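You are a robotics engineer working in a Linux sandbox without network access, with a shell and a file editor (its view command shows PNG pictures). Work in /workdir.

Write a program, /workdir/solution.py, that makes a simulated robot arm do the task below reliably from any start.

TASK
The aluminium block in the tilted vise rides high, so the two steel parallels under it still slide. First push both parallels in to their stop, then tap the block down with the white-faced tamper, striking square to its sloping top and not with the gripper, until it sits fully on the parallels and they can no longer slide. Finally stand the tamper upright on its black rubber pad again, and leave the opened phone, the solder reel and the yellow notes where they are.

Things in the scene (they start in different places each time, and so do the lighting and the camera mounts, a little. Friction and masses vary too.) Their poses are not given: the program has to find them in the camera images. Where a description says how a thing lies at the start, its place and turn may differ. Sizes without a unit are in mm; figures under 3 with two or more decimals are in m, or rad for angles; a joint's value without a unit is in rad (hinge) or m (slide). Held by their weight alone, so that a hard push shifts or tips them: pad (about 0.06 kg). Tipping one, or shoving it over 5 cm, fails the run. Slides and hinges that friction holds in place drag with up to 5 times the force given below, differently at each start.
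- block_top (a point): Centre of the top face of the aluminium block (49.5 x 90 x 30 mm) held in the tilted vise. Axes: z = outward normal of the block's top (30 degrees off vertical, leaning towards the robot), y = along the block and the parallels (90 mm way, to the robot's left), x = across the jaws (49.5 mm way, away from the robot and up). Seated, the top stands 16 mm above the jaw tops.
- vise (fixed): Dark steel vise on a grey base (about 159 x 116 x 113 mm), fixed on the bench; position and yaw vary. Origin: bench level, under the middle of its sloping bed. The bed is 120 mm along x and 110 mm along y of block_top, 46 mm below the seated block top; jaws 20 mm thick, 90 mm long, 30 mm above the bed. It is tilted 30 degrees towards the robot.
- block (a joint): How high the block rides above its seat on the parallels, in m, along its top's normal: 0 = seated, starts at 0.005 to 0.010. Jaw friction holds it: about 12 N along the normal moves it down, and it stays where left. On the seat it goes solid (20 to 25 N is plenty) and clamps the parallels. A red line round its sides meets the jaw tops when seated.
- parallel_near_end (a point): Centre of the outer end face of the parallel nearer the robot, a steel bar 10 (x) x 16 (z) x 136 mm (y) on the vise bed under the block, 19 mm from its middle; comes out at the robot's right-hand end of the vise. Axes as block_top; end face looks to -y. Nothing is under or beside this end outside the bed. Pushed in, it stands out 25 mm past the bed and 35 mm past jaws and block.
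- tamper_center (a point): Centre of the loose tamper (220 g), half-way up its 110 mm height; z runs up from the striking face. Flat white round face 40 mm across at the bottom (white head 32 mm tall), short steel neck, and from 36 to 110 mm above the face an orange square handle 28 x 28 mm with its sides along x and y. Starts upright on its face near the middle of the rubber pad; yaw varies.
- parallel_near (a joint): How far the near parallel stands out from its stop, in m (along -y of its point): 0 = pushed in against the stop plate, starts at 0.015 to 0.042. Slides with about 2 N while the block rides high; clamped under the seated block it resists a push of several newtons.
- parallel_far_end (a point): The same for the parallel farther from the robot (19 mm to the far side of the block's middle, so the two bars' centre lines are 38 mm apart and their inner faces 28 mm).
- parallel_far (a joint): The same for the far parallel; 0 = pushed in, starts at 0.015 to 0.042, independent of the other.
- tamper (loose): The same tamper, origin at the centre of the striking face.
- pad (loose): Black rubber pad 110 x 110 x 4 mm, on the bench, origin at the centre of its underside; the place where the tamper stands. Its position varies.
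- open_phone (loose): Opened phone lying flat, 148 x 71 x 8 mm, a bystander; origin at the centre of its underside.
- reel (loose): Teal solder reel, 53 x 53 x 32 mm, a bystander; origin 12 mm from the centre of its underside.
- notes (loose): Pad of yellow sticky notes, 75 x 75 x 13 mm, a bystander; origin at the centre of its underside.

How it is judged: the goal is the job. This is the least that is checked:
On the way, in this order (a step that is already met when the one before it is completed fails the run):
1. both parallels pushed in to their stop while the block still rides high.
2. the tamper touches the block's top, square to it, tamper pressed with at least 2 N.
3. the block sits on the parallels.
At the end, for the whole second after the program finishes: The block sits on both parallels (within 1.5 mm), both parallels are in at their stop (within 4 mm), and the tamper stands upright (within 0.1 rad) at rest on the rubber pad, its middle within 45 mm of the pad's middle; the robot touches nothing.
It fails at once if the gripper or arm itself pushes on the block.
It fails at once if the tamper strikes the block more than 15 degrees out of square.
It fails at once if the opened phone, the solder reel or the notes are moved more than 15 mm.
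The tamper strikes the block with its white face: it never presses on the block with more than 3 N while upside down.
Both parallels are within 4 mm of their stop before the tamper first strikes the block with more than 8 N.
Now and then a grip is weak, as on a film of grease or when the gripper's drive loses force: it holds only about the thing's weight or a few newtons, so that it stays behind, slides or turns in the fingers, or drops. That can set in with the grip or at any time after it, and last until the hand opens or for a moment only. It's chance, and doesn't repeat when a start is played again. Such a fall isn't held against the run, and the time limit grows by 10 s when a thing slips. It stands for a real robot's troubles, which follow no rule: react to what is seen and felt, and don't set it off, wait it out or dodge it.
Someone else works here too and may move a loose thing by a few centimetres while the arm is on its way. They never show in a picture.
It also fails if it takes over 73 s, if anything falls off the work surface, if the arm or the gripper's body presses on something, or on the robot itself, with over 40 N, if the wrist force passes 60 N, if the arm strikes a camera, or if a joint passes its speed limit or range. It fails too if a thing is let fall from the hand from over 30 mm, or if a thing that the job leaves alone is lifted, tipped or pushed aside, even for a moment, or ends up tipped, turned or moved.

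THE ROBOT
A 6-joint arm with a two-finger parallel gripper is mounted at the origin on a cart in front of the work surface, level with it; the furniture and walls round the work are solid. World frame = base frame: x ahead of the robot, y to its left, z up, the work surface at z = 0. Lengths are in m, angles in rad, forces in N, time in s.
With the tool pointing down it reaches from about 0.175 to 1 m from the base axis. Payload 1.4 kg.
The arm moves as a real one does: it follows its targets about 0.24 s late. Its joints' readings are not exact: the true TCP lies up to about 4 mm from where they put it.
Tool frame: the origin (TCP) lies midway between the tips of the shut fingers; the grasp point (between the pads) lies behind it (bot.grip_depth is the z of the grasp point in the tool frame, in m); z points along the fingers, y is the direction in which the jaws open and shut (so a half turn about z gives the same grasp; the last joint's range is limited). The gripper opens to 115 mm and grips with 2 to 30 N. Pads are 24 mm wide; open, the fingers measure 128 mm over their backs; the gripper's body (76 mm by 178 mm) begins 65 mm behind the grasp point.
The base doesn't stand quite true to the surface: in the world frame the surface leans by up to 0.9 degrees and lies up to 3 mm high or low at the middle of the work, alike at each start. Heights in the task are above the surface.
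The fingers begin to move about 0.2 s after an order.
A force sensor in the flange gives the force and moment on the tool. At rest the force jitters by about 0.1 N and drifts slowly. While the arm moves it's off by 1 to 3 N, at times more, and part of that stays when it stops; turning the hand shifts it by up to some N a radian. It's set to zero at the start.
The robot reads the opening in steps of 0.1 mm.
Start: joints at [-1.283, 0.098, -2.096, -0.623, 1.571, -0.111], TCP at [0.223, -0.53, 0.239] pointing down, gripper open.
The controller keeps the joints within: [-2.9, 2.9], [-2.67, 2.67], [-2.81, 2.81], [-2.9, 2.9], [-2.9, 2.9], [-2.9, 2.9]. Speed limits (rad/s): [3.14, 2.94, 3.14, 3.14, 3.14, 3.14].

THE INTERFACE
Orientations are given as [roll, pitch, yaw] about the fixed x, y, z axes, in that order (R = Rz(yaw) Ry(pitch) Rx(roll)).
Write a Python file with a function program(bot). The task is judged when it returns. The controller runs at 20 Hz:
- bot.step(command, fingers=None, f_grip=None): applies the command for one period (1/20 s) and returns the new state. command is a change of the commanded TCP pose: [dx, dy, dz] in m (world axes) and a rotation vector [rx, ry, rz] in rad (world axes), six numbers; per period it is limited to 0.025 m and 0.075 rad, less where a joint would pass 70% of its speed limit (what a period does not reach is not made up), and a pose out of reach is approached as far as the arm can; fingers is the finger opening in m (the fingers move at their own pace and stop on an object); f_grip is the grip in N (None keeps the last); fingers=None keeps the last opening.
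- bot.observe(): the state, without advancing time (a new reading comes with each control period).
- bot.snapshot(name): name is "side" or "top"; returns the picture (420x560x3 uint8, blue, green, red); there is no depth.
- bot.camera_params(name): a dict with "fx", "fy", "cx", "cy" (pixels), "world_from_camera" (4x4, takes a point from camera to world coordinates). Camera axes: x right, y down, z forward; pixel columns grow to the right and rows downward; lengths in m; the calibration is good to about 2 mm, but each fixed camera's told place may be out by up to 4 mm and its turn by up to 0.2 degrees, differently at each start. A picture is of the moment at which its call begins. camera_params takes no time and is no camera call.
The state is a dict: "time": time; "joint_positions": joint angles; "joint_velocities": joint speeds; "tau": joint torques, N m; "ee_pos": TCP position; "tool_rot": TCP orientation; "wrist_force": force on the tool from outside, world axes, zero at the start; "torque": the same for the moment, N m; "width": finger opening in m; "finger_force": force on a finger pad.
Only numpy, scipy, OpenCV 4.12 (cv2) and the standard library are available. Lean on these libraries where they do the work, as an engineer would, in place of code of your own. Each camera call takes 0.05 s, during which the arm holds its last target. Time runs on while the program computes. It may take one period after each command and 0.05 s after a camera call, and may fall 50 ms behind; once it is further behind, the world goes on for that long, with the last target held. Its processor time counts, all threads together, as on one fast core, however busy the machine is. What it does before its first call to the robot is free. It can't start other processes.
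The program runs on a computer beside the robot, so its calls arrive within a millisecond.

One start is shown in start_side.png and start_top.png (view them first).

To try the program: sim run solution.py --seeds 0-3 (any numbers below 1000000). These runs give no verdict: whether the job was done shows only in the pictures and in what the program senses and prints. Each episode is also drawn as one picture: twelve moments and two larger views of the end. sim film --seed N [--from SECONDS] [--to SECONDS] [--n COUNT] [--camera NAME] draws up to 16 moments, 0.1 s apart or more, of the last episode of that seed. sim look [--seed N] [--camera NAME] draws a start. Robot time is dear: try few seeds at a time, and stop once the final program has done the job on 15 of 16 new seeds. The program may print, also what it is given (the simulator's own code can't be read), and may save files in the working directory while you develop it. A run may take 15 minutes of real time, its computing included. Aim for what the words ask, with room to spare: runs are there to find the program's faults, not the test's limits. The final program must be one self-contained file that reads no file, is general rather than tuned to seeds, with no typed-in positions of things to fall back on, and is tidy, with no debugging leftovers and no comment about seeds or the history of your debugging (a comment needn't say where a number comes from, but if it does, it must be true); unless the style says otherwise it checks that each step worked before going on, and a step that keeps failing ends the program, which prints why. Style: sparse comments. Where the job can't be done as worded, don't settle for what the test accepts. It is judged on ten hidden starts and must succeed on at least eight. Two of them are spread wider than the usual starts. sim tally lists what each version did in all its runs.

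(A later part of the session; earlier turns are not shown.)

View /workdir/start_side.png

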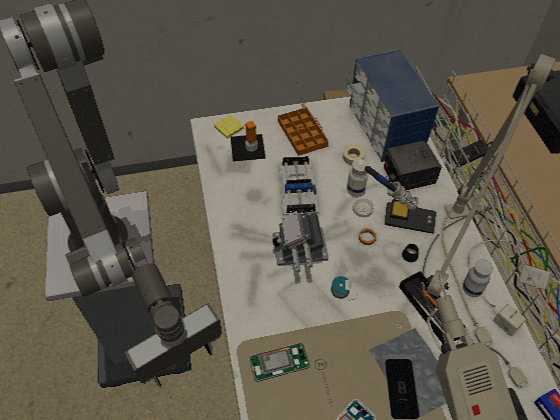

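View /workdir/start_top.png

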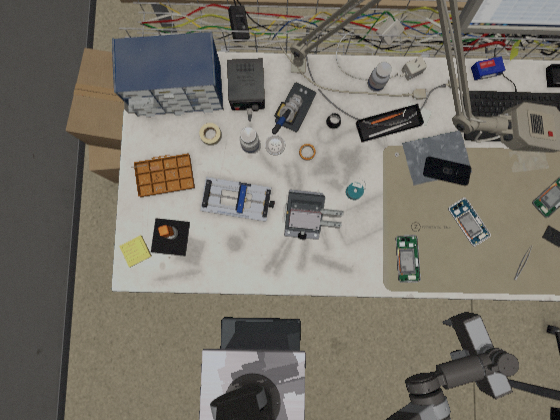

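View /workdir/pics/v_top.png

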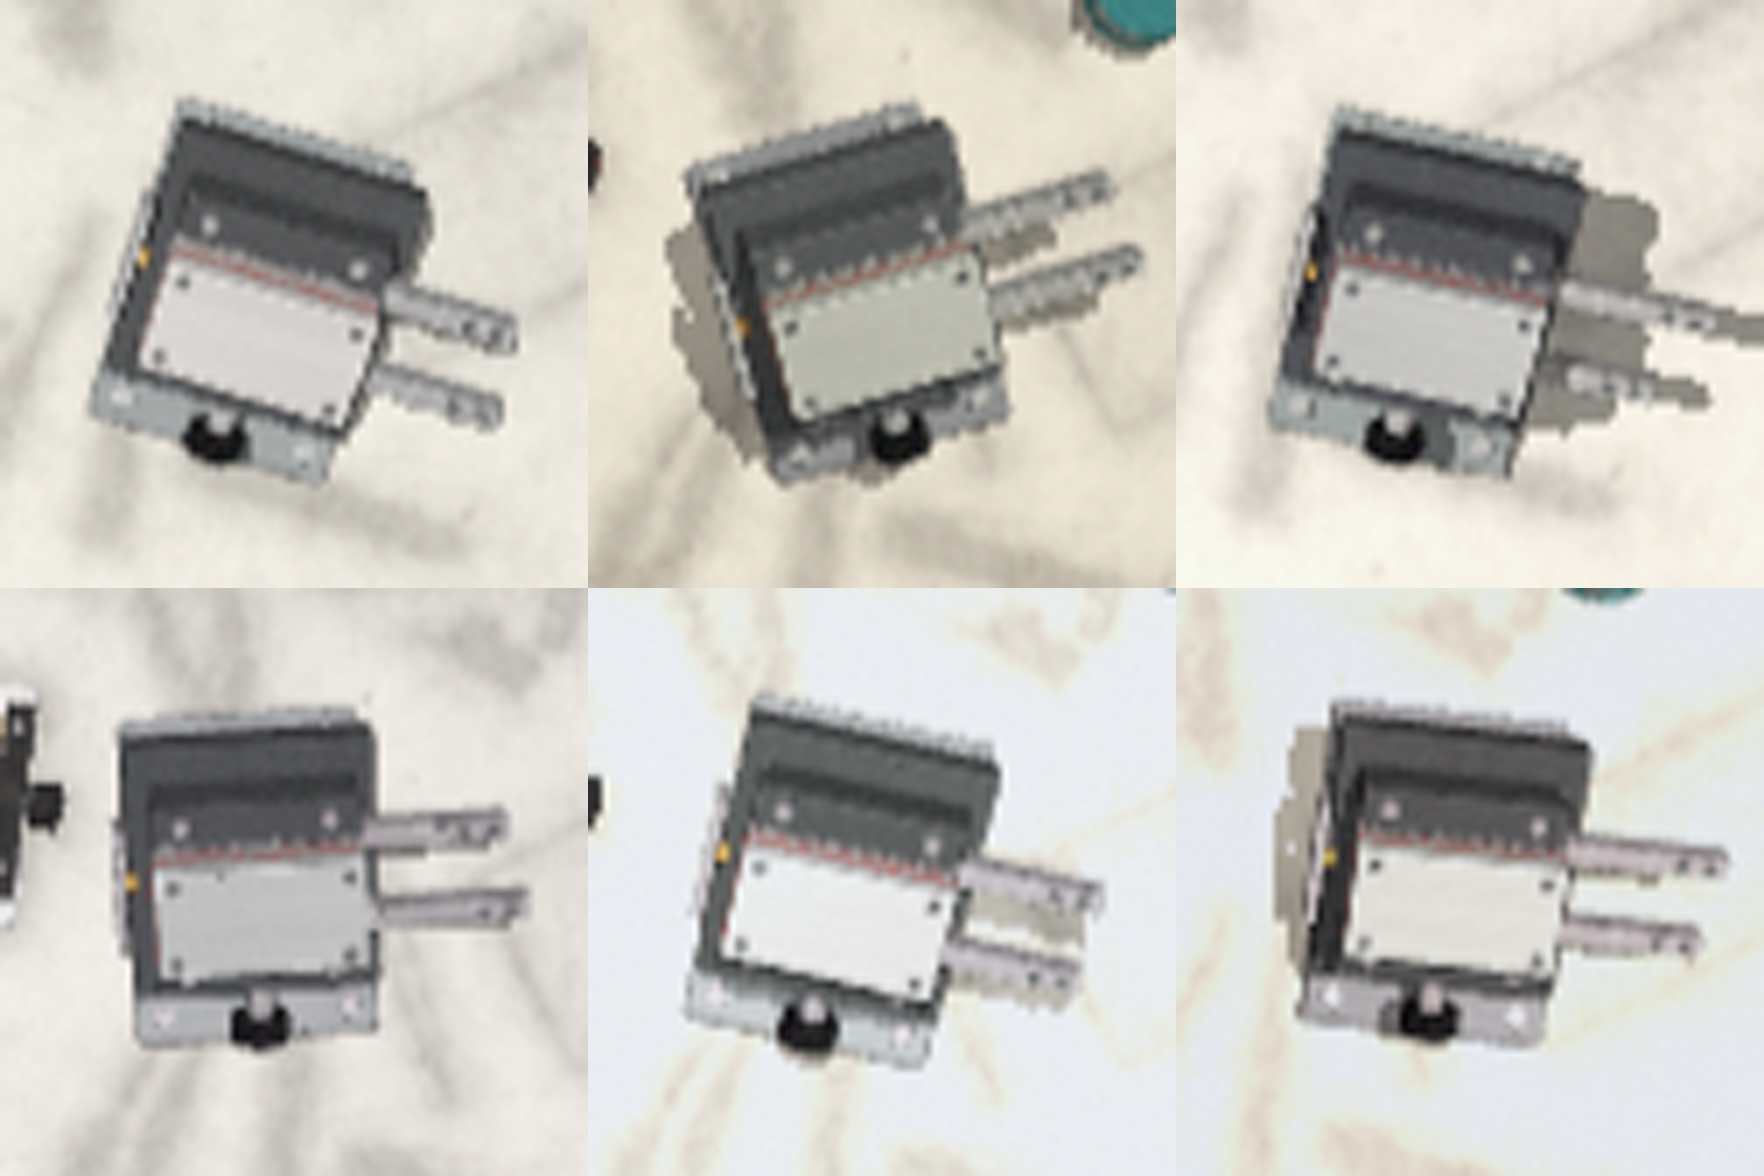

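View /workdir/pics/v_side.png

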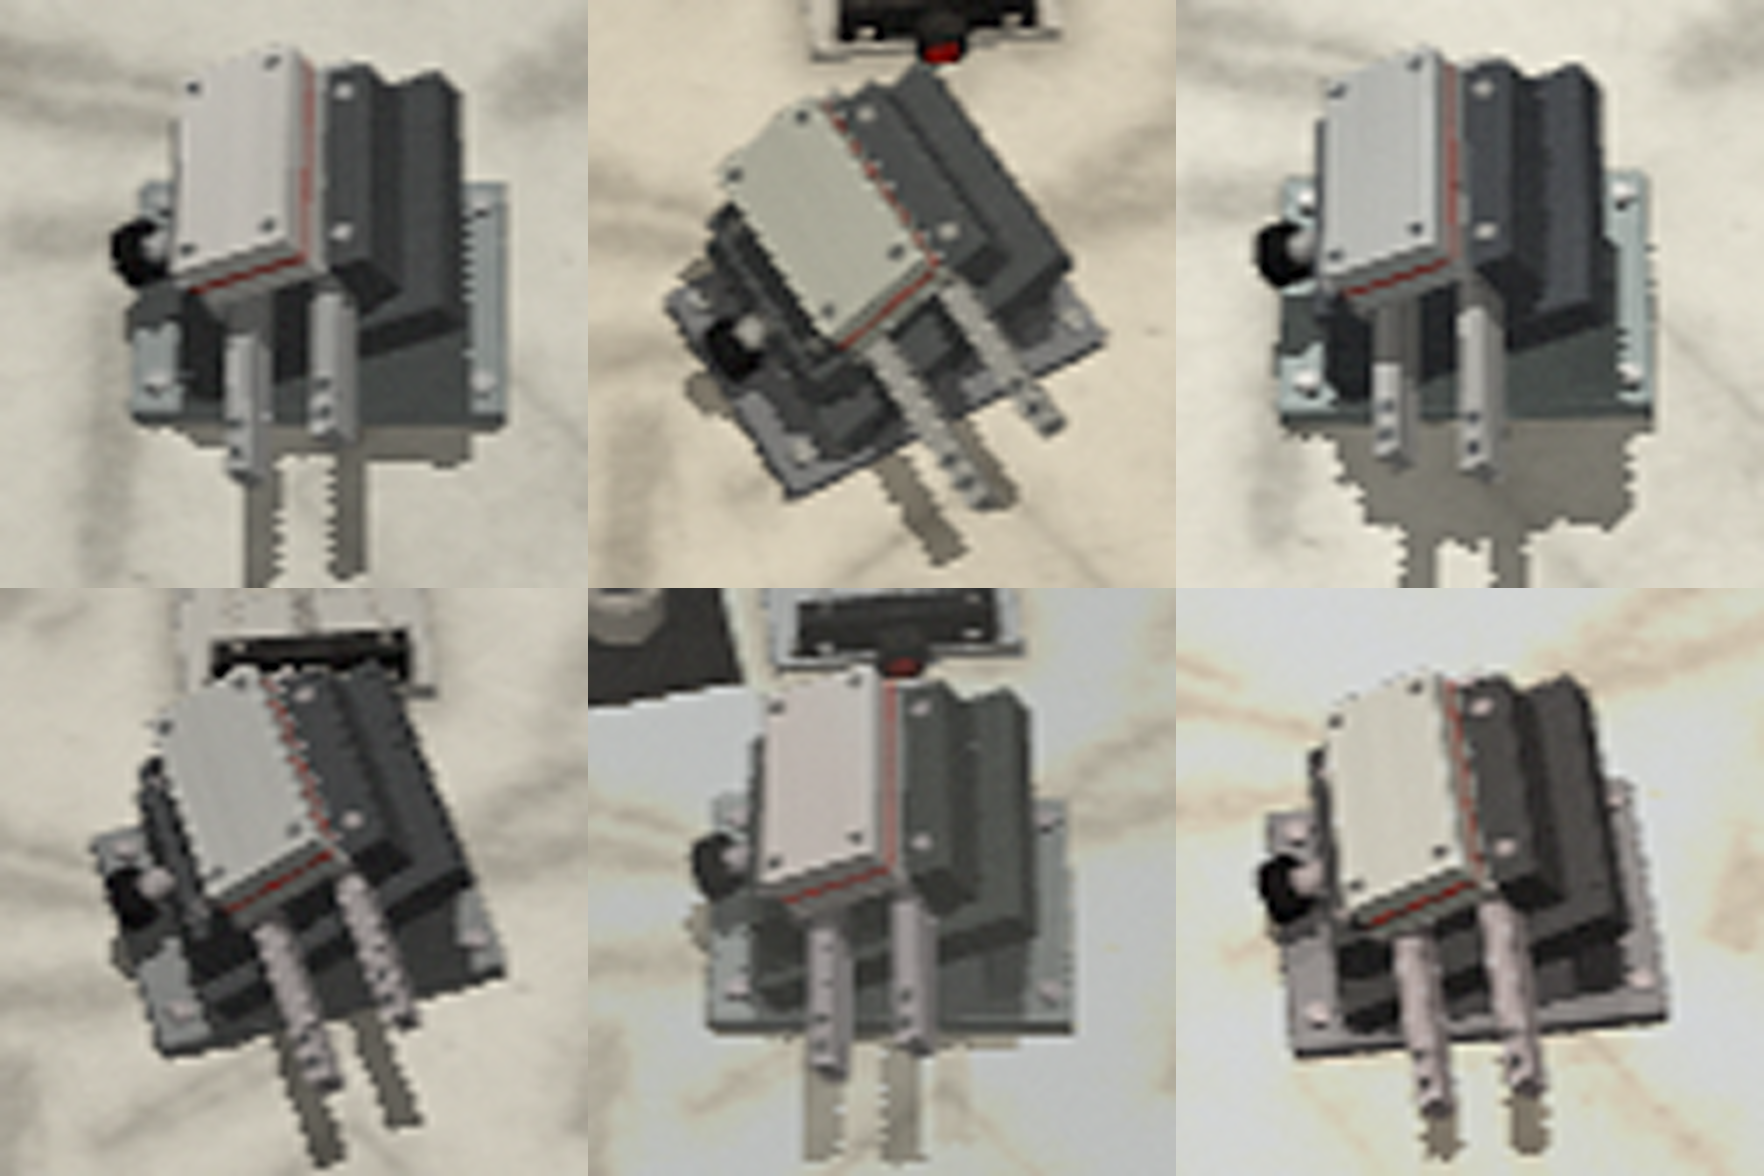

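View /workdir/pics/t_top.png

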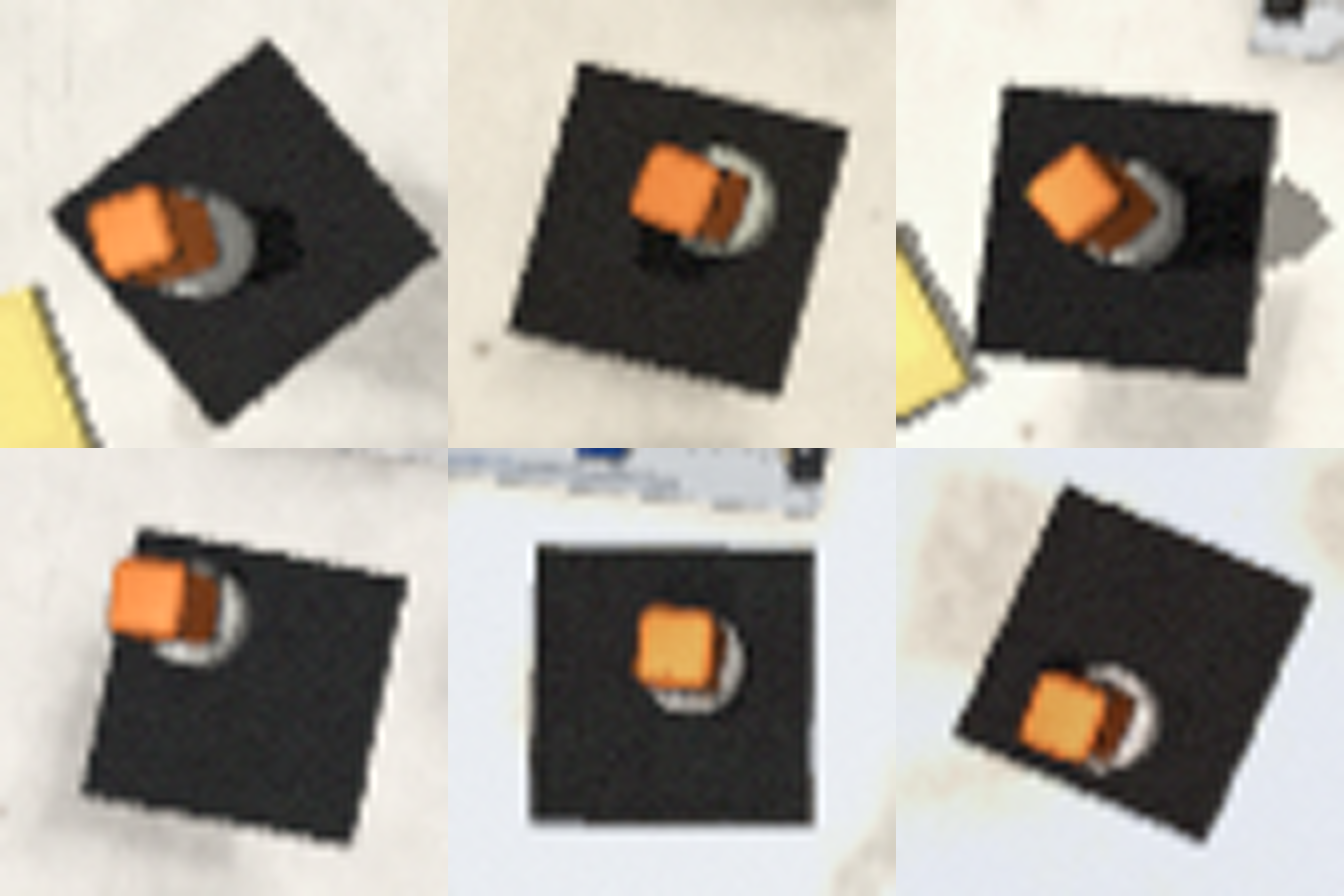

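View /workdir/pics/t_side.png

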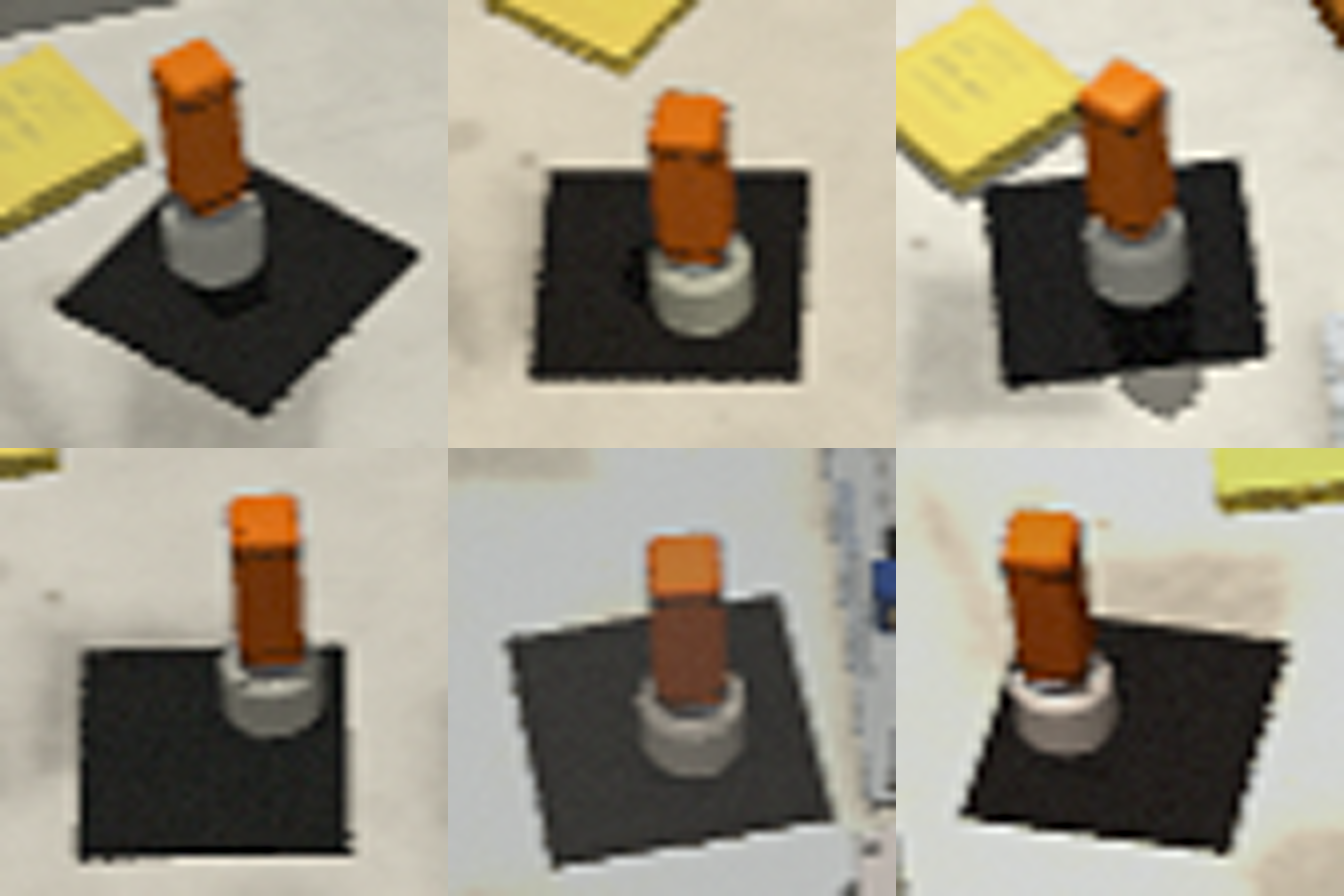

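```bash
cd /workdir; cat > per.py <<'E'
import cv2
import numpy as np
from scipy.ndimage import map_coordinates
from scipy.optimize import minimize, least_squares
from scipy.spatial.transform import Rotation as Rot

UP = np.array([0.0, 0.0, 1.0])
TILT = Rot.from_euler("y", -30, degrees=True).as_matrix()
BED_HEIGHT = 0.065

def rot_z(a):
    c, s = np.cos(a), np.sin(a)
    return np.array([[c, -s, 0], [s, c, 0], [0, 0, 1.0]])

class View:
    def __init__(self, image, params):
        self.image = image
        self.f = np.array([params["fx"], params["fy"]])
        self.c = np.array([params["cx"], params["cy"]])
        pose = np.asarray(params["world_from_camera"])
        self.R, self.eye = pose[:3, :3], pose[:3, 3]
        self.grey = cv2.cvtColor(image, cv2.COLOR_BGR2GRAY).astype(np.float32)
    def project(self, pts):
        p = (pts - self.eye) @ self.R
        return p[..., :2] / p[..., 2:] * self.f + self.c
    def rays(self, px):
        xy = (np.asarray(px) - self.c) / self.f
        return np.concatenate([xy, np.ones_like(xy[..., :1])], -1) @ self.R.T
    def at_height(self, px, z):
        d = self.rays(px)
        return self.eye + d * (z - self.eye[2]) / d[..., 2:]

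def vise_boxes(lift=7.5, near=15, far=15, P=dict(bx0=-75,bx1=75,by=55,bz=10,bed=16,px0=-45,px1=50,py=45,pz=40)):
    tilted = [((-24.75, -45, 16 + lift), (24.75, 45, 46 + lift), 0.95),
              ((-60, -55, -P['bed']), (60, 55, 0), 0.33),
              ((25, -45, 0), (45, 45, 30), 0.36),
              ((-45, -45, 0), (-25, 45, 30), 0.36),
              ((-24, -80 - near, 0), (-14, 30, 16), 0.75),
              ((14, -80 - far, 0), (24, 30, 16), 0.75)]
    level = [((P['bx0'], -P['by'], 0), (P['bx1'], P['by'], P['bz']), 0.65),
             ((P['px0'], -P['py'], 0), (P['px1'], P['py'], P['pz']), 0.3)]
    return ([(TILT, UP * BED_HEIGHT, np.array(lo) / 1e3, np.array(hi) / 1e3, g) for lo, hi, g in tilted]
            + [(np.eye(3), np.zeros(3), np.array(lo) / 1e3, np.array(hi) / 1e3, g) for lo, hi, g in level])

def cast(view, px, boxes, origin, yaw):
    rays = view.rays(px) @ rot_z(yaw)
    eye = (view.eye - origin) @ rot_z(yaw)
    depth, shade = np.full(len(px), np.inf), np.ones(len(px))
    for R, t, lo, hi, grey in boxes:
        o, d = (eye - t) @ R, rays @ R
        a, b = (lo - o) / d, (hi - o) / d
        entry = np.minimum(a, b)
        near = entry.max(1)
        hit = (near < np.maximum(a, b).min(1)) & (near < depth)
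        depth[hit] = near[hit]
        shade[hit] = grey * (0.6 + 0.4 * np.abs(R[2, entry[hit].argmax(1)]))
    return depth, shade

def vise_edges(view, boxes, origin, yaw):
    pts, dirs, owner = [], [], []
    for k, (R, t, lo, hi, _) in enumerate(boxes):
        for ax in range(3):
            s = np.arange(lo[ax] + 0.003, hi[ax] - 0.002, 0.003)
            for u in (lo, hi):
                for v in (lo, hi):
                    p = np.empty((len(s), 3))
                    p[:, ax], p[:, ax - 1], p[:, ax - 2] = s, u[ax - 1], v[ax - 2]
                    pts.append(p @ R.T + t); dirs.append(np.tile(R[:, ax], (len(s), 1))); owner += [k] * len(s)
    pts, dirs, owner = np.vstack(pts), np.vstack(dirs), np.array(owner)
    world = pts @ rot_z(yaw).T + origin
    px = view.project(world)
    along = view.project(world + 1e-3 * dirs @ rot_z(yaw).T) - px
    length = np.linalg.norm(along, axis=1)
    normal = along[:, ::-1] * [1, -1] / length[:, None]
    seen = cast(view, px, boxes, origin, yaw)[0] > (world - view.eye) @ view.R[:, 2] - 1e-3
    step = cast(view, px + 0.6 * normal, boxes, origin, yaw)[1] - cast(view, px - 0.6 * normal, boxes, origin, yaw)[1]
    keep = seen & (np.abs(step) > 0.04)
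    weight = np.minimum(np.abs(step), 0.4) * length / length.max()
    return pts[keep], (normal * np.sign(step)[:, None])[keep], weight[keep], owner[keep]

def gradient(img, sigma):
    g = cv2.GaussianBlur(img, (0, 0), sigma)
    return cv2.merge([cv2.Scharr(g, cv2.CV_32F, 1, 0, scale=1/32), cv2.Scharr(g, cv2.CV_32F, 0, 1, scale=1/32)])

def sample(img, px):
    return cv2.remap(img, px[None].astype(np.float32), None, cv2.INTER_LINEAR)[0]

def climb(score, x0, steps, evals=250):
    steps=np.asarray(steps); n=len(steps)
    r = minimize(lambda u: -score(x0 + u * steps), np.zeros(n), method="Nelder-Mead",
                 options=dict(initial_simplex=np.vstack([np.zeros(n), np.eye(n)]), xatol=0.03, fatol=1, maxfev=evals))
    return x0 + r.x * steps, -r.fun

def fit_vise(view, pose, boxes, sigmas=(2.0, 1.0, 0.5)):
    for sigma in sigmas:
        grad = gradient(np.sqrt(view.grey), sigma) * (0.5 + sigma)
        pts, normal, weight, _ = vise_edges(view, boxes, np.array([*pose[:2], 0]), pose[2])
        def score(p):
            px = view.project(pts @ rot_z(p[2]).T + [p[0], p[1], 0])
            return weight @ np.tanh(0.5*(sample(grad, px) * normal).sum(1)) / weight.sum()
        pose, s = climb(score, pose, np.array([0.003, 0.003, 0.04]) * sigma)
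    return pose, s

def vise_candidates(top):
    middle = top.at_height(top.c, 0.0)
    r = 34
    grid = np.stack(np.meshgrid(np.arange(-r, r + 1), np.arange(-r, r + 1)), -1).reshape(-1, 2) + top.c
    yaws = np.radians(np.arange(-60, 61, 10))
    maps = np.array([cv2.matchTemplate(top.grey, cv2.GaussianBlur(cast(top, grid, vise_boxes(), middle, yaw)[1].reshape(2*r+1, -1).astype(np.float32),(0,0),1.0), cv2.TM_CCOEFF_NORMED) for yaw in yaws])
    best = maps.max(0); out=[]
    for _ in range(3):
        _, s, _, (u, v) = cv2.minMaxLoc(best)
        out.append((np.array([*top.at_height(np.array([u + r, v + r]), 0.0)[:2], yaws[maps[:, v, u].argmax()]]),s))
        cv2.circle(best, (u, v), 15, -1.0, -1)
    return out
E
cat > t1.py <<'E'
from per import *
import pickle,time
np.set_printoptions(precision=4,suppress=True)
out={'top':[],'side':[]}
for i in range(6):
    d=pickle.load(open(f'data/s{i}.pkl','rb'))
    V={n:View(d[n][0],d[n+'_p']) for n in out}
    t=time.process_time(); c=vise_candidates(V['top']); t1=time.process_time()
    print([(p,round(s,2)) for p,s in c])
    p=c[0][0]
    for n in out:
        v=V[n]; p,s=fit_vise(v,p,vise_boxes()); print('  ',n,p,s)
        o=np.array([*p[:2],0]); pts=vise_edges(v,vise_boxes(),o,p[2])[0]
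        px=v.project(pts@rot_z(p[2]).T+o); c0=(v.project(o+[0,-.02,.05])-42).astype(int)
        im=cv2.resize(v.image[c0[1]:c0[1]+84,c0[0]:c0[0]+84],None,fx=7,fy=7,interpolation=cv2.INTER_CUBIC)
        im=cv2.convertScaleAbs(im,alpha=1.4)
        for q in (px-c0+.5)*7-.5: cv2.circle(im,tuple(np.round(q).astype(int)),1,(0,255,0),-1)
        out[n].append(im)
    print(t1-t,time.process_time()-t1)
for n,ims in out.items(): cv2.imwrite(f'pics/v_{n}.png',np.vstack([np.hstack(ims[:3]),np.hstack(ims[3:])]))
E
python3 t1.py
```

View /workdir/pics/v_top.png

View /workdir/pics/v_side.png

```text
[(array([ 0.5115, -0.2128, -0.3491]), 0.88), (array([ 0.4652,  0.2931, -1.0472]), 0.69), (array([0.456 , 0.2459, 1.0472]), 0.63)]
   top [ 0.5133 -0.2059 -0.3   ] 0.49277507501192463
   side [ 0.5088 -0.2024 -0.2979] 0.33213608069324313
0.08339777999999998 0.07864149000000009
[(array([ 0.5398, -0.1601,  0.1745]), 0.83), (array([0.4549, 0.1869, 1.0472]), 0.6), (array([ 0.6829, -0.6098, -0.1745]), 0.6)]
   top [ 0.5414 -0.16    0.2641] 0.4094914169232147
   side [ 0.5455 -0.1663  0.2646] 0.35791606022224737
0.07910645999999999 0.07209146
[(array([ 0.498 , -0.2226, -0.1745]), 0.84), (array([ 0.492 ,  0.2364, -0.1745]), 0.62), (array([ 0.6861, -0.6158, -0.1745]), 0.58)]
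   top [ 0.5001 -0.2155 -0.2434] 0.4742900227616264
   side [ 0.4998 -0.2091 -0.2432] 0.3577917961869567
0.07860881999999991 0.07231961000000009
[(array([ 0.5694, -0.1429,  0.    ]), 0.84), (array([0.4543, 0.1428, 1.0472]), 0.62), (array([ 0.4708,  0.1906, -1.0472]), 0.6)]
   top [ 0.5689 -0.1378  0.0445] 0.5363554707157986
   side [ 0.5712 -0.1387  0.0421] 0.41115349829970904
0.07504098999999997 0.07105786000000003
[(array([ 0.5589, -0.1592, -0.3491]), 0.88), (array([ 0.4305,  0.2474, -1.0472]), 0.64), (array([ 0.6813, -0.591 , -0.1745]), 0.62)]
   top [ 0.5599 -0.1549 -0.2573] 0.5356855311768275
   side [ 0.5625 -0.1575 -0.264 ] 0.35003308015435974
0.07593665000000005 0.07135489000000006
[(array([ 0.5561, -0.2381, -0.1745]), 0.86), (array([ 0.6852, -0.5902, -0.1745]), 0.61), (array([ 0.4094,  0.168 , -0.5236]), 0.6)]
   top [ 0.5573 -0.2327 -0.1441] 0.4889470972378526
   side [ 0.558  -0.2296 -0.1284] 0.5036946416963232
0.07522699 0.06910128000000015
```

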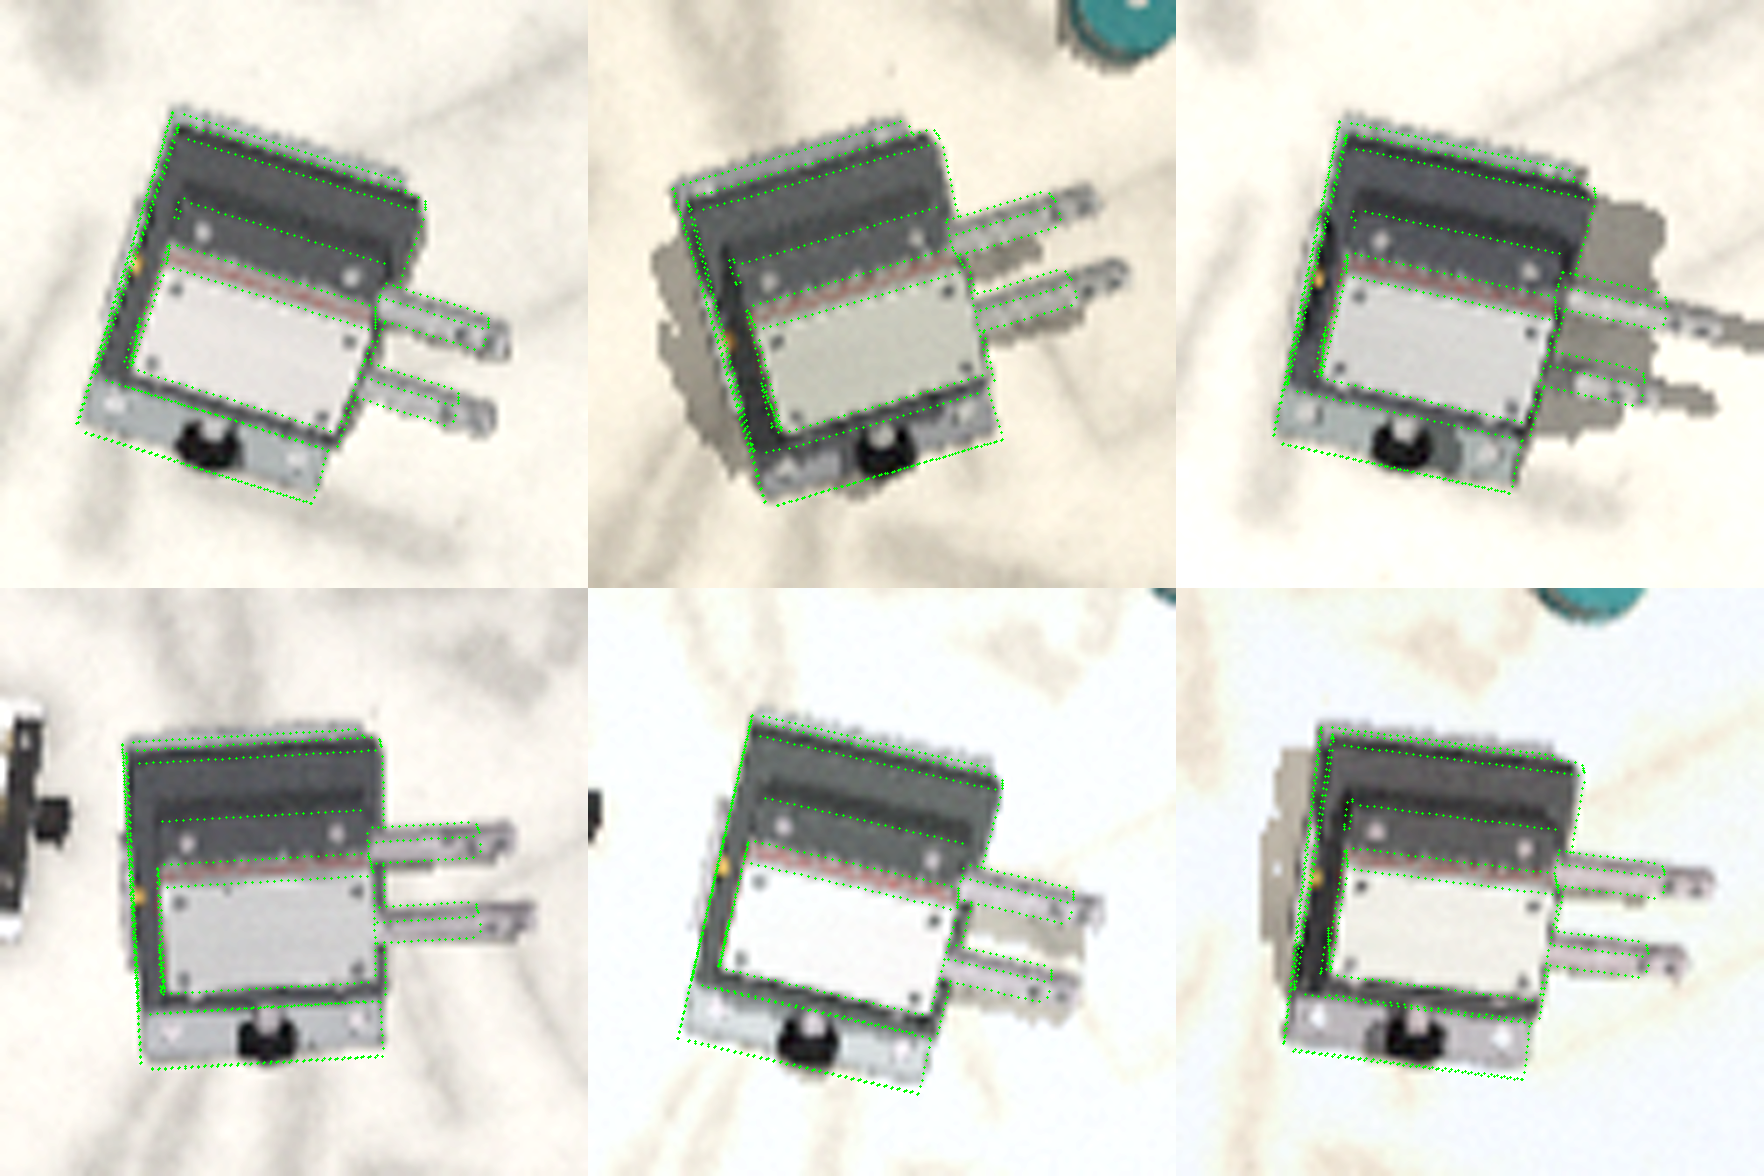

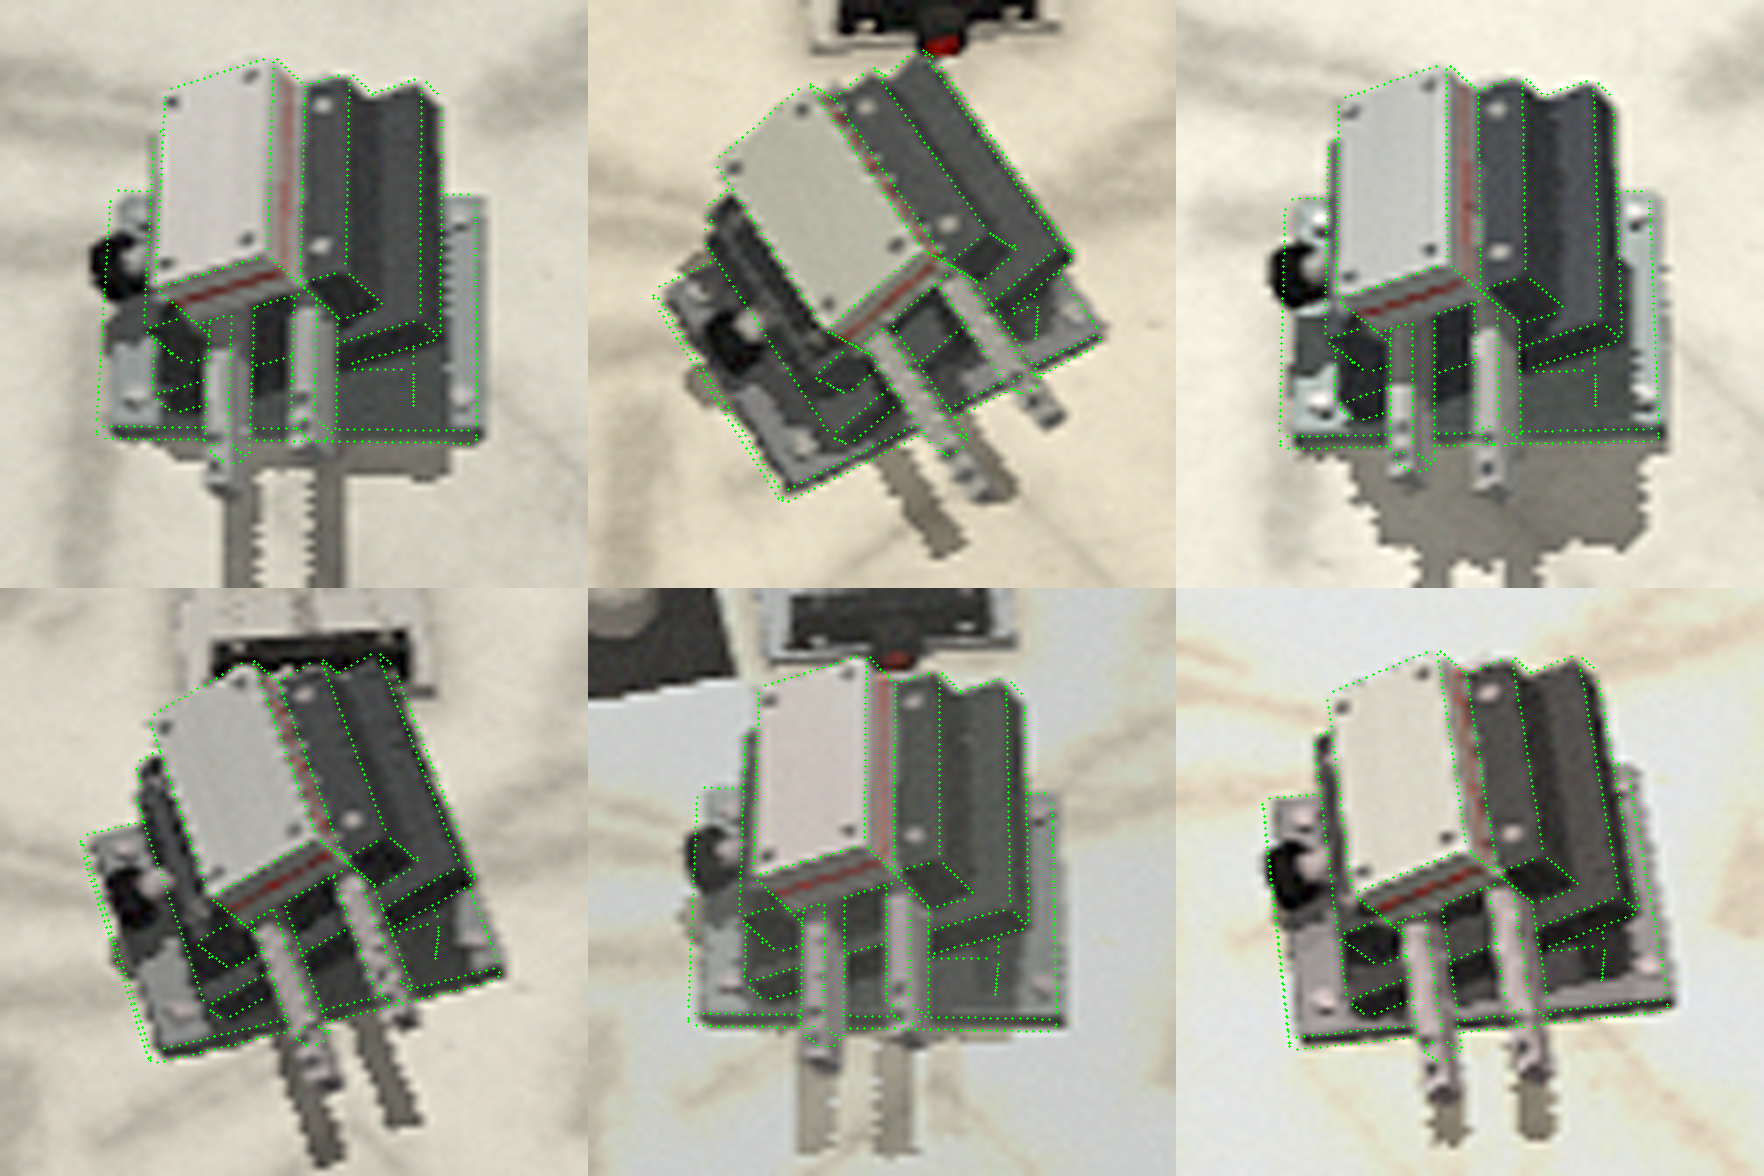

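```bash
cd /workdir; sed -i 's/bx0=-75,bx1=75,by=55,bz=10,bed=16/bx0=-70,bx1=79,by=54,bz=10,bed=15/' per.py
cat >> per.py <<'E'

HANDLE = np.array([[x, y, z] for x in (-0.014, 0.014) for y in (-0.014, 0.014) for z in (0.036, 0.110)])
def orange(view):
    return cv2.inRange(cv2.cvtColor(view.image, cv2.COLOR_BGR2HSV), (4, 105, 45), (19, 255, 255)) // 255

def outside(px, corners):
    hull = corners[cv2.convexHull(corners.astype(np.float32), returnPoints=False)[:, 0]]
    edge = np.roll(hull, -1, 0) - hull
    normal = edge[:, ::-1] * [1, -1] / np.linalg.norm(edge, axis=1, keepdims=True)
    return (px @ normal.T - (hull * normal).sum(1)).max(1)

def find_pads(top):
    dark = (top.image.max(2) < 0.36 * np.percentile(top.grey, 90)).astype(np.uint8)
    dark = cv2.morphologyEx(dark, cv2.MORPH_OPEN, np.ones((2,2)), anchor=(0,0)) if 0 else dark
    out=[]
    for c in cv2.findContours(dark, cv2.RETR_LIST, cv2.CHAIN_APPROX_NONE)[0]:
        if len(c)<60: continue
        w = top.at_height(c[:, 0], 0.004)[:, :2].astype(np.float32)
        centre, size, a = cv2.minAreaRect(w)
        if abs(size[0]-.108)<.012 and abs(size[1]-.108)<.012: out.append((np.array(centre),size,a))
    return out

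def fit_upright(V, xy):
    data=[]
    for v in V:
        c=np.round(v.project(np.array([*xy,0.077]))).astype(int)
        px=np.mgrid[-24:25,-24:25].reshape(2,-1).T+c
        data.append((v,px.astype(float),orange(v)[px[:,1],px[:,0]]))
    def res(p,b):
        w=HANDLE@rot_z(p[3]).T+p[:3]
        return np.concatenate([np.clip(.5-outside(px,v.project(w))/b,0,1)-m for v,px,m in data])
    p=least_squares(res,[*xy,.004,0],x_scale=[.003]*3+[.2],args=(5,),max_nfev=15).x
    r=min((least_squares(res,[*p[:3],a],x_scale=[.003]*3+[.2],args=(1.5,),max_nfev=12) for a in(-.52,0,.52)),key=lambda r:r.cost)
    return r.x,r.cost
E
cat > t2.py <<'E'
from per import *
import pickle,time
np.set_printoptions(precision=4,suppress=True)
ims=[]
for i in range(6):
    d=pickle.load(open(f'data/s{i}.pkl','rb'))
    V=[View(d[n][0],d[n+'_p']) for n in('top','side')]
    P=find_pads(V[0]); t=time.process_time(); print(P,fit_upright(V,P[0][0]),time.process_time()-t)
    if i in(0,1,4):
        ims.append(np.vstack([np.where(orange(v)[...,None],[255,0,255],v.image) for v in V]))
cv2.imwrite('pics/m.png',np.hstack(ims).astype(np.uint8))
E
python3 t2.py
cat > exp_tail.py <<'E'

import pickle
DOWN=np.diag([1.,-1,-1])
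class Arm:
    def __init__(s,bot):
        s.bot=bot; s.s=bot.observe(); s.p=s.pos.copy(); s.R=s.rot; s.log=[]; s.tag=''
    pos=property(lambda s:np.array(s.s['ee_pos']))
    rot=property(lambda s:Rot.from_euler('xyz',s.s['tool_rot']).as_matrix())
    F=property(lambda s:np.array(s.s['wrist_force']))
    def step(s,p=None,R=None,**k):
        p=s.p if p is None else p; R=s.R if R is None else R
        s.s=s.bot.step(np.r_[p-s.p,Rot.from_matrix(R@s.R.T).as_rotvec()],**k); s.p,s.R=p,R
        s.log.append((s.tag,p,s.s))
    def wait(s,t,**k):
        for _ in range(round(t*20)): s.step(**k)
    def move(s,p,R=None,v=.3,w=.9):
        R=s.R if R is None else R; p0,R0=s.p,s.R; r=Rot.from_matrix(R@R0.T).as_rotvec()
        n=int(20*max(np.linalg.norm(p-p0)/v,np.linalg.norm(r)/w,.4))+1
        for i in range(1,n+1):
            u=.5-.5*np.cos(np.pi*i/n); s.step(p0+u*(p-p0),Rot.from_rotvec(u*r).as_matrix()@R0)
    def push(s,d,L,v,f):
        s.wait(.5); f0=s.F
        for i in range(int(L/v*20)):
            s.step(s.p+d*v/20)
            if (f0-s.F)@d>f: break
def program(bot):
    a=Arm(bot); pics=[]
    def look(tag):
        V=[View(bot.snapshot(n),bot.camera_params(n)) for n in('top','side')]
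        pics.append((tag,[(v.image,bot.camera_params(n)) for v,n in zip(V,('top','side'))],a.s)); return V
    V=look('start'); p=vise_candidates(V[0])[0][0]
    p1=fit_vise(V[0],p,vise_boxes())[0]; p=(p1+fit_vise(V[1],p1,vise_boxes())[0])/2
    pad=find_pads(V[0])[0][0]
    B=rot_z(p[2])@TILT; o=np.array([*p[:2],BED_HEIGHT]); at=lambda *q:o+B@np.array(q)/1e3
    def save(): pickle.dump((a.log,pics,o,B),open('/workdir/data/e_%d.pkl'%(p[0]*1000),'wb'))
    print(p)
    a.step(fingers=0,f_grip=30)
    a.move(at(-19,-145,90),B@DOWN)
    for x in(-19,19):
        a.tag='mv'; a.move(at(x,-145,0),v=.15); a.tag='par%d'%x
        a.push(B[:,1],.068,.02,16); a.wait(.3); look('par'); a.tag='mv'; a.move(at(x,-145,0),v=.15)
    save()
    a.move(a.p+UP*.17); V=look('after')
    t,c=fit_upright(V,pad); print(t,c)
    yaw=(t[3]-p[2]+np.pi/4)%(np.pi/2)+np.pi/4+p[2]
    a.step(fingers=.07)
    a.move(t[:3]+UP*.22,rot_z(yaw)@DOWN); a.move(t[:3]+UP*.14);a.wait(.4); V=look('above'); t,c=fit_upright(V,t[:2]); print(t,c)
    a.move(t[:3]+UP*.048,v=.12); a.wait(.4); look('pre'); a.tag='grip'; a.wait(1.2,fingers=0); look('grip'); a.tag='lift'
    a.move(a.p+UP*.17); a.wait(.5); look('lift'); a.tag='mv'
    a.move(at(0,0,46+48+50),B@rot_z(np.pi/2)@DOWN); a.move(at(0,0,46+48+20)); a.wait(.3); look('hover'); a.tag='press'
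    a.push(-B[:,2],.04,.008,40); a.wait(.4); look('press'); save(); a.tag='mv'
    a.move(at(0,0,46+48+50)); a.move(np.array([*pad,.22]),rot_z(yaw)@DOWN); a.wait(.3);look('overpad'); a.move(np.array([*pad,.07])); a.tag='place'
    a.push(-UP,.04,.015,4); a.wait(1,fingers=.07); a.tag='mv'; a.move(a.p+UP*.15); a.wait(.3); look('end'); save()
E
cat per.py exp_tail.py > exp.py; sim run exp.py --seeds 0-2; ls data pics
```

View /workdir/pics/m.png

```text
[(array([0.479 , 0.2764]), (0.10711564868688583, 0.1076153814792633), 39.550819396972656)] (array([0.469 , 0.294 , 0.0025, 0.0213]), np.float64(38.954284458232166)) 0.14575699999999991
[(array([0.4733, 0.2007]), (0.10799765586853027, 0.10654668509960175), 75.16797637939453), (array([ 0.5405, -0.1607]), (0.11177373677492142, 0.10884098708629608), 14.691338539123535)] (array([ 0.4873,  0.1857, -0.0113, -0.3537]), np.float64(25.936169523535142)) 0.11218715000000001
[(array([0.5129, 0.2353]), (0.1083606705069542, 0.10662370175123215), 83.12832641601562)] (array([ 0.5175,  0.2311,  0.0087, -0.7098]), np.float64(27.072601323759898)) 0.12916421999999983
[(array([0.4795, 0.1707]), (0.10836620628833771, 0.10672049969434738), 78.74003601074219)] (array([ 0.5099,  0.19  , -0.0017, -0.1527]), np.float64(17.676015697526687)) 0.1254141499999999
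[(array([0.4817, 0.0333]), (0.10711393505334854, 0.10535752028226852), 86.5127182006836), (array([0.8649, 0.7428]), (0.10512790083885193, 0.09794425964355469), 53.06681442260742)] (array([ 0.4926,  0.0258, -0.0008, -0.1555]), np.float64(17.189019170742746)) 0.1063146399999999
[(array([0.4213, 0.1602]), (0.10796688497066498, 0.10622004419565201), 66.10865783691406)] (array([ 0.3977,  0.1712,  0.0026, -0.1505]), np.float64(20.973548622908652)) 0.1319884
seed 0: ran (34.38 s, 0.33 s of it while the program computed)
  peaks (forces smoothed over 0.04 s; joint_speed as a share of its limit): {'wrist_N': 52.97, 'joint_speed': 0.48}
  printed:
    [ 0.51055979 -0.20411039 -0.29851841]
    [0.46962676 0.29442587 0.00176231 0.03868843] 38.20080688710277
    [ 0.46700108  0.29172317  0.00360881 -0.19285061] 56.21380866121631
seed 1: ran (36.75 s, 0.35 s of it while the program computed)
  peaks (forces smoothed over 0.04 s; joint_speed as a share of its limit): {'wrist_N': 51.99, 'joint_speed': 0.58}
  printed:
    [ 0.54274744 -0.16348522  0.26751176]
    [ 0.48711479  0.18579632 -0.01133993 -0.38165313] 25.527310288553085
    [ 0.48968348  0.18765593 -0.01377639 -0.30740871] 66.92565834875877
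seed 2: stopped at 24.10 s: the force at the wrist passed 60 N (24.1 s, 0.3 s of it while the program computed)
  peaks (forces smoothed over 0.04 s; joint_speed as a share of its limit): {'wrist_N': 60.06, 'joint_speed': 0.45}
  printed:
    [ 0.49959227 -0.21227088 -0.24552724]
    [ 0.51744129  0.23130468  0.00844071 -0.62748488] 28.120017250025036
    [ 0.51580792  0.22200785  0.0180372  -0.42091718] 72.81756563854944
seed 0 drawn, picture: /workdir/pics/film_9_0.png
seed 1 drawn, picture: /workdir/pics/film_9_1.png
seed 2 drawn, picture: /workdir/pics/film_9_2.png
3 run
data:
e_499.pkl
e_510.pkl
e_542.pkl
s0.pkl
s1.pkl
s2.pkl
s3.pkl
s4.pkl
s5.pkl

pics:
all_side.png
all_top.png
film_9_0.png
film_9_1.png
film_9_2.png
look_1.png
m.png
t_side.png
t_top.png
v_side.png
v_top.png
```

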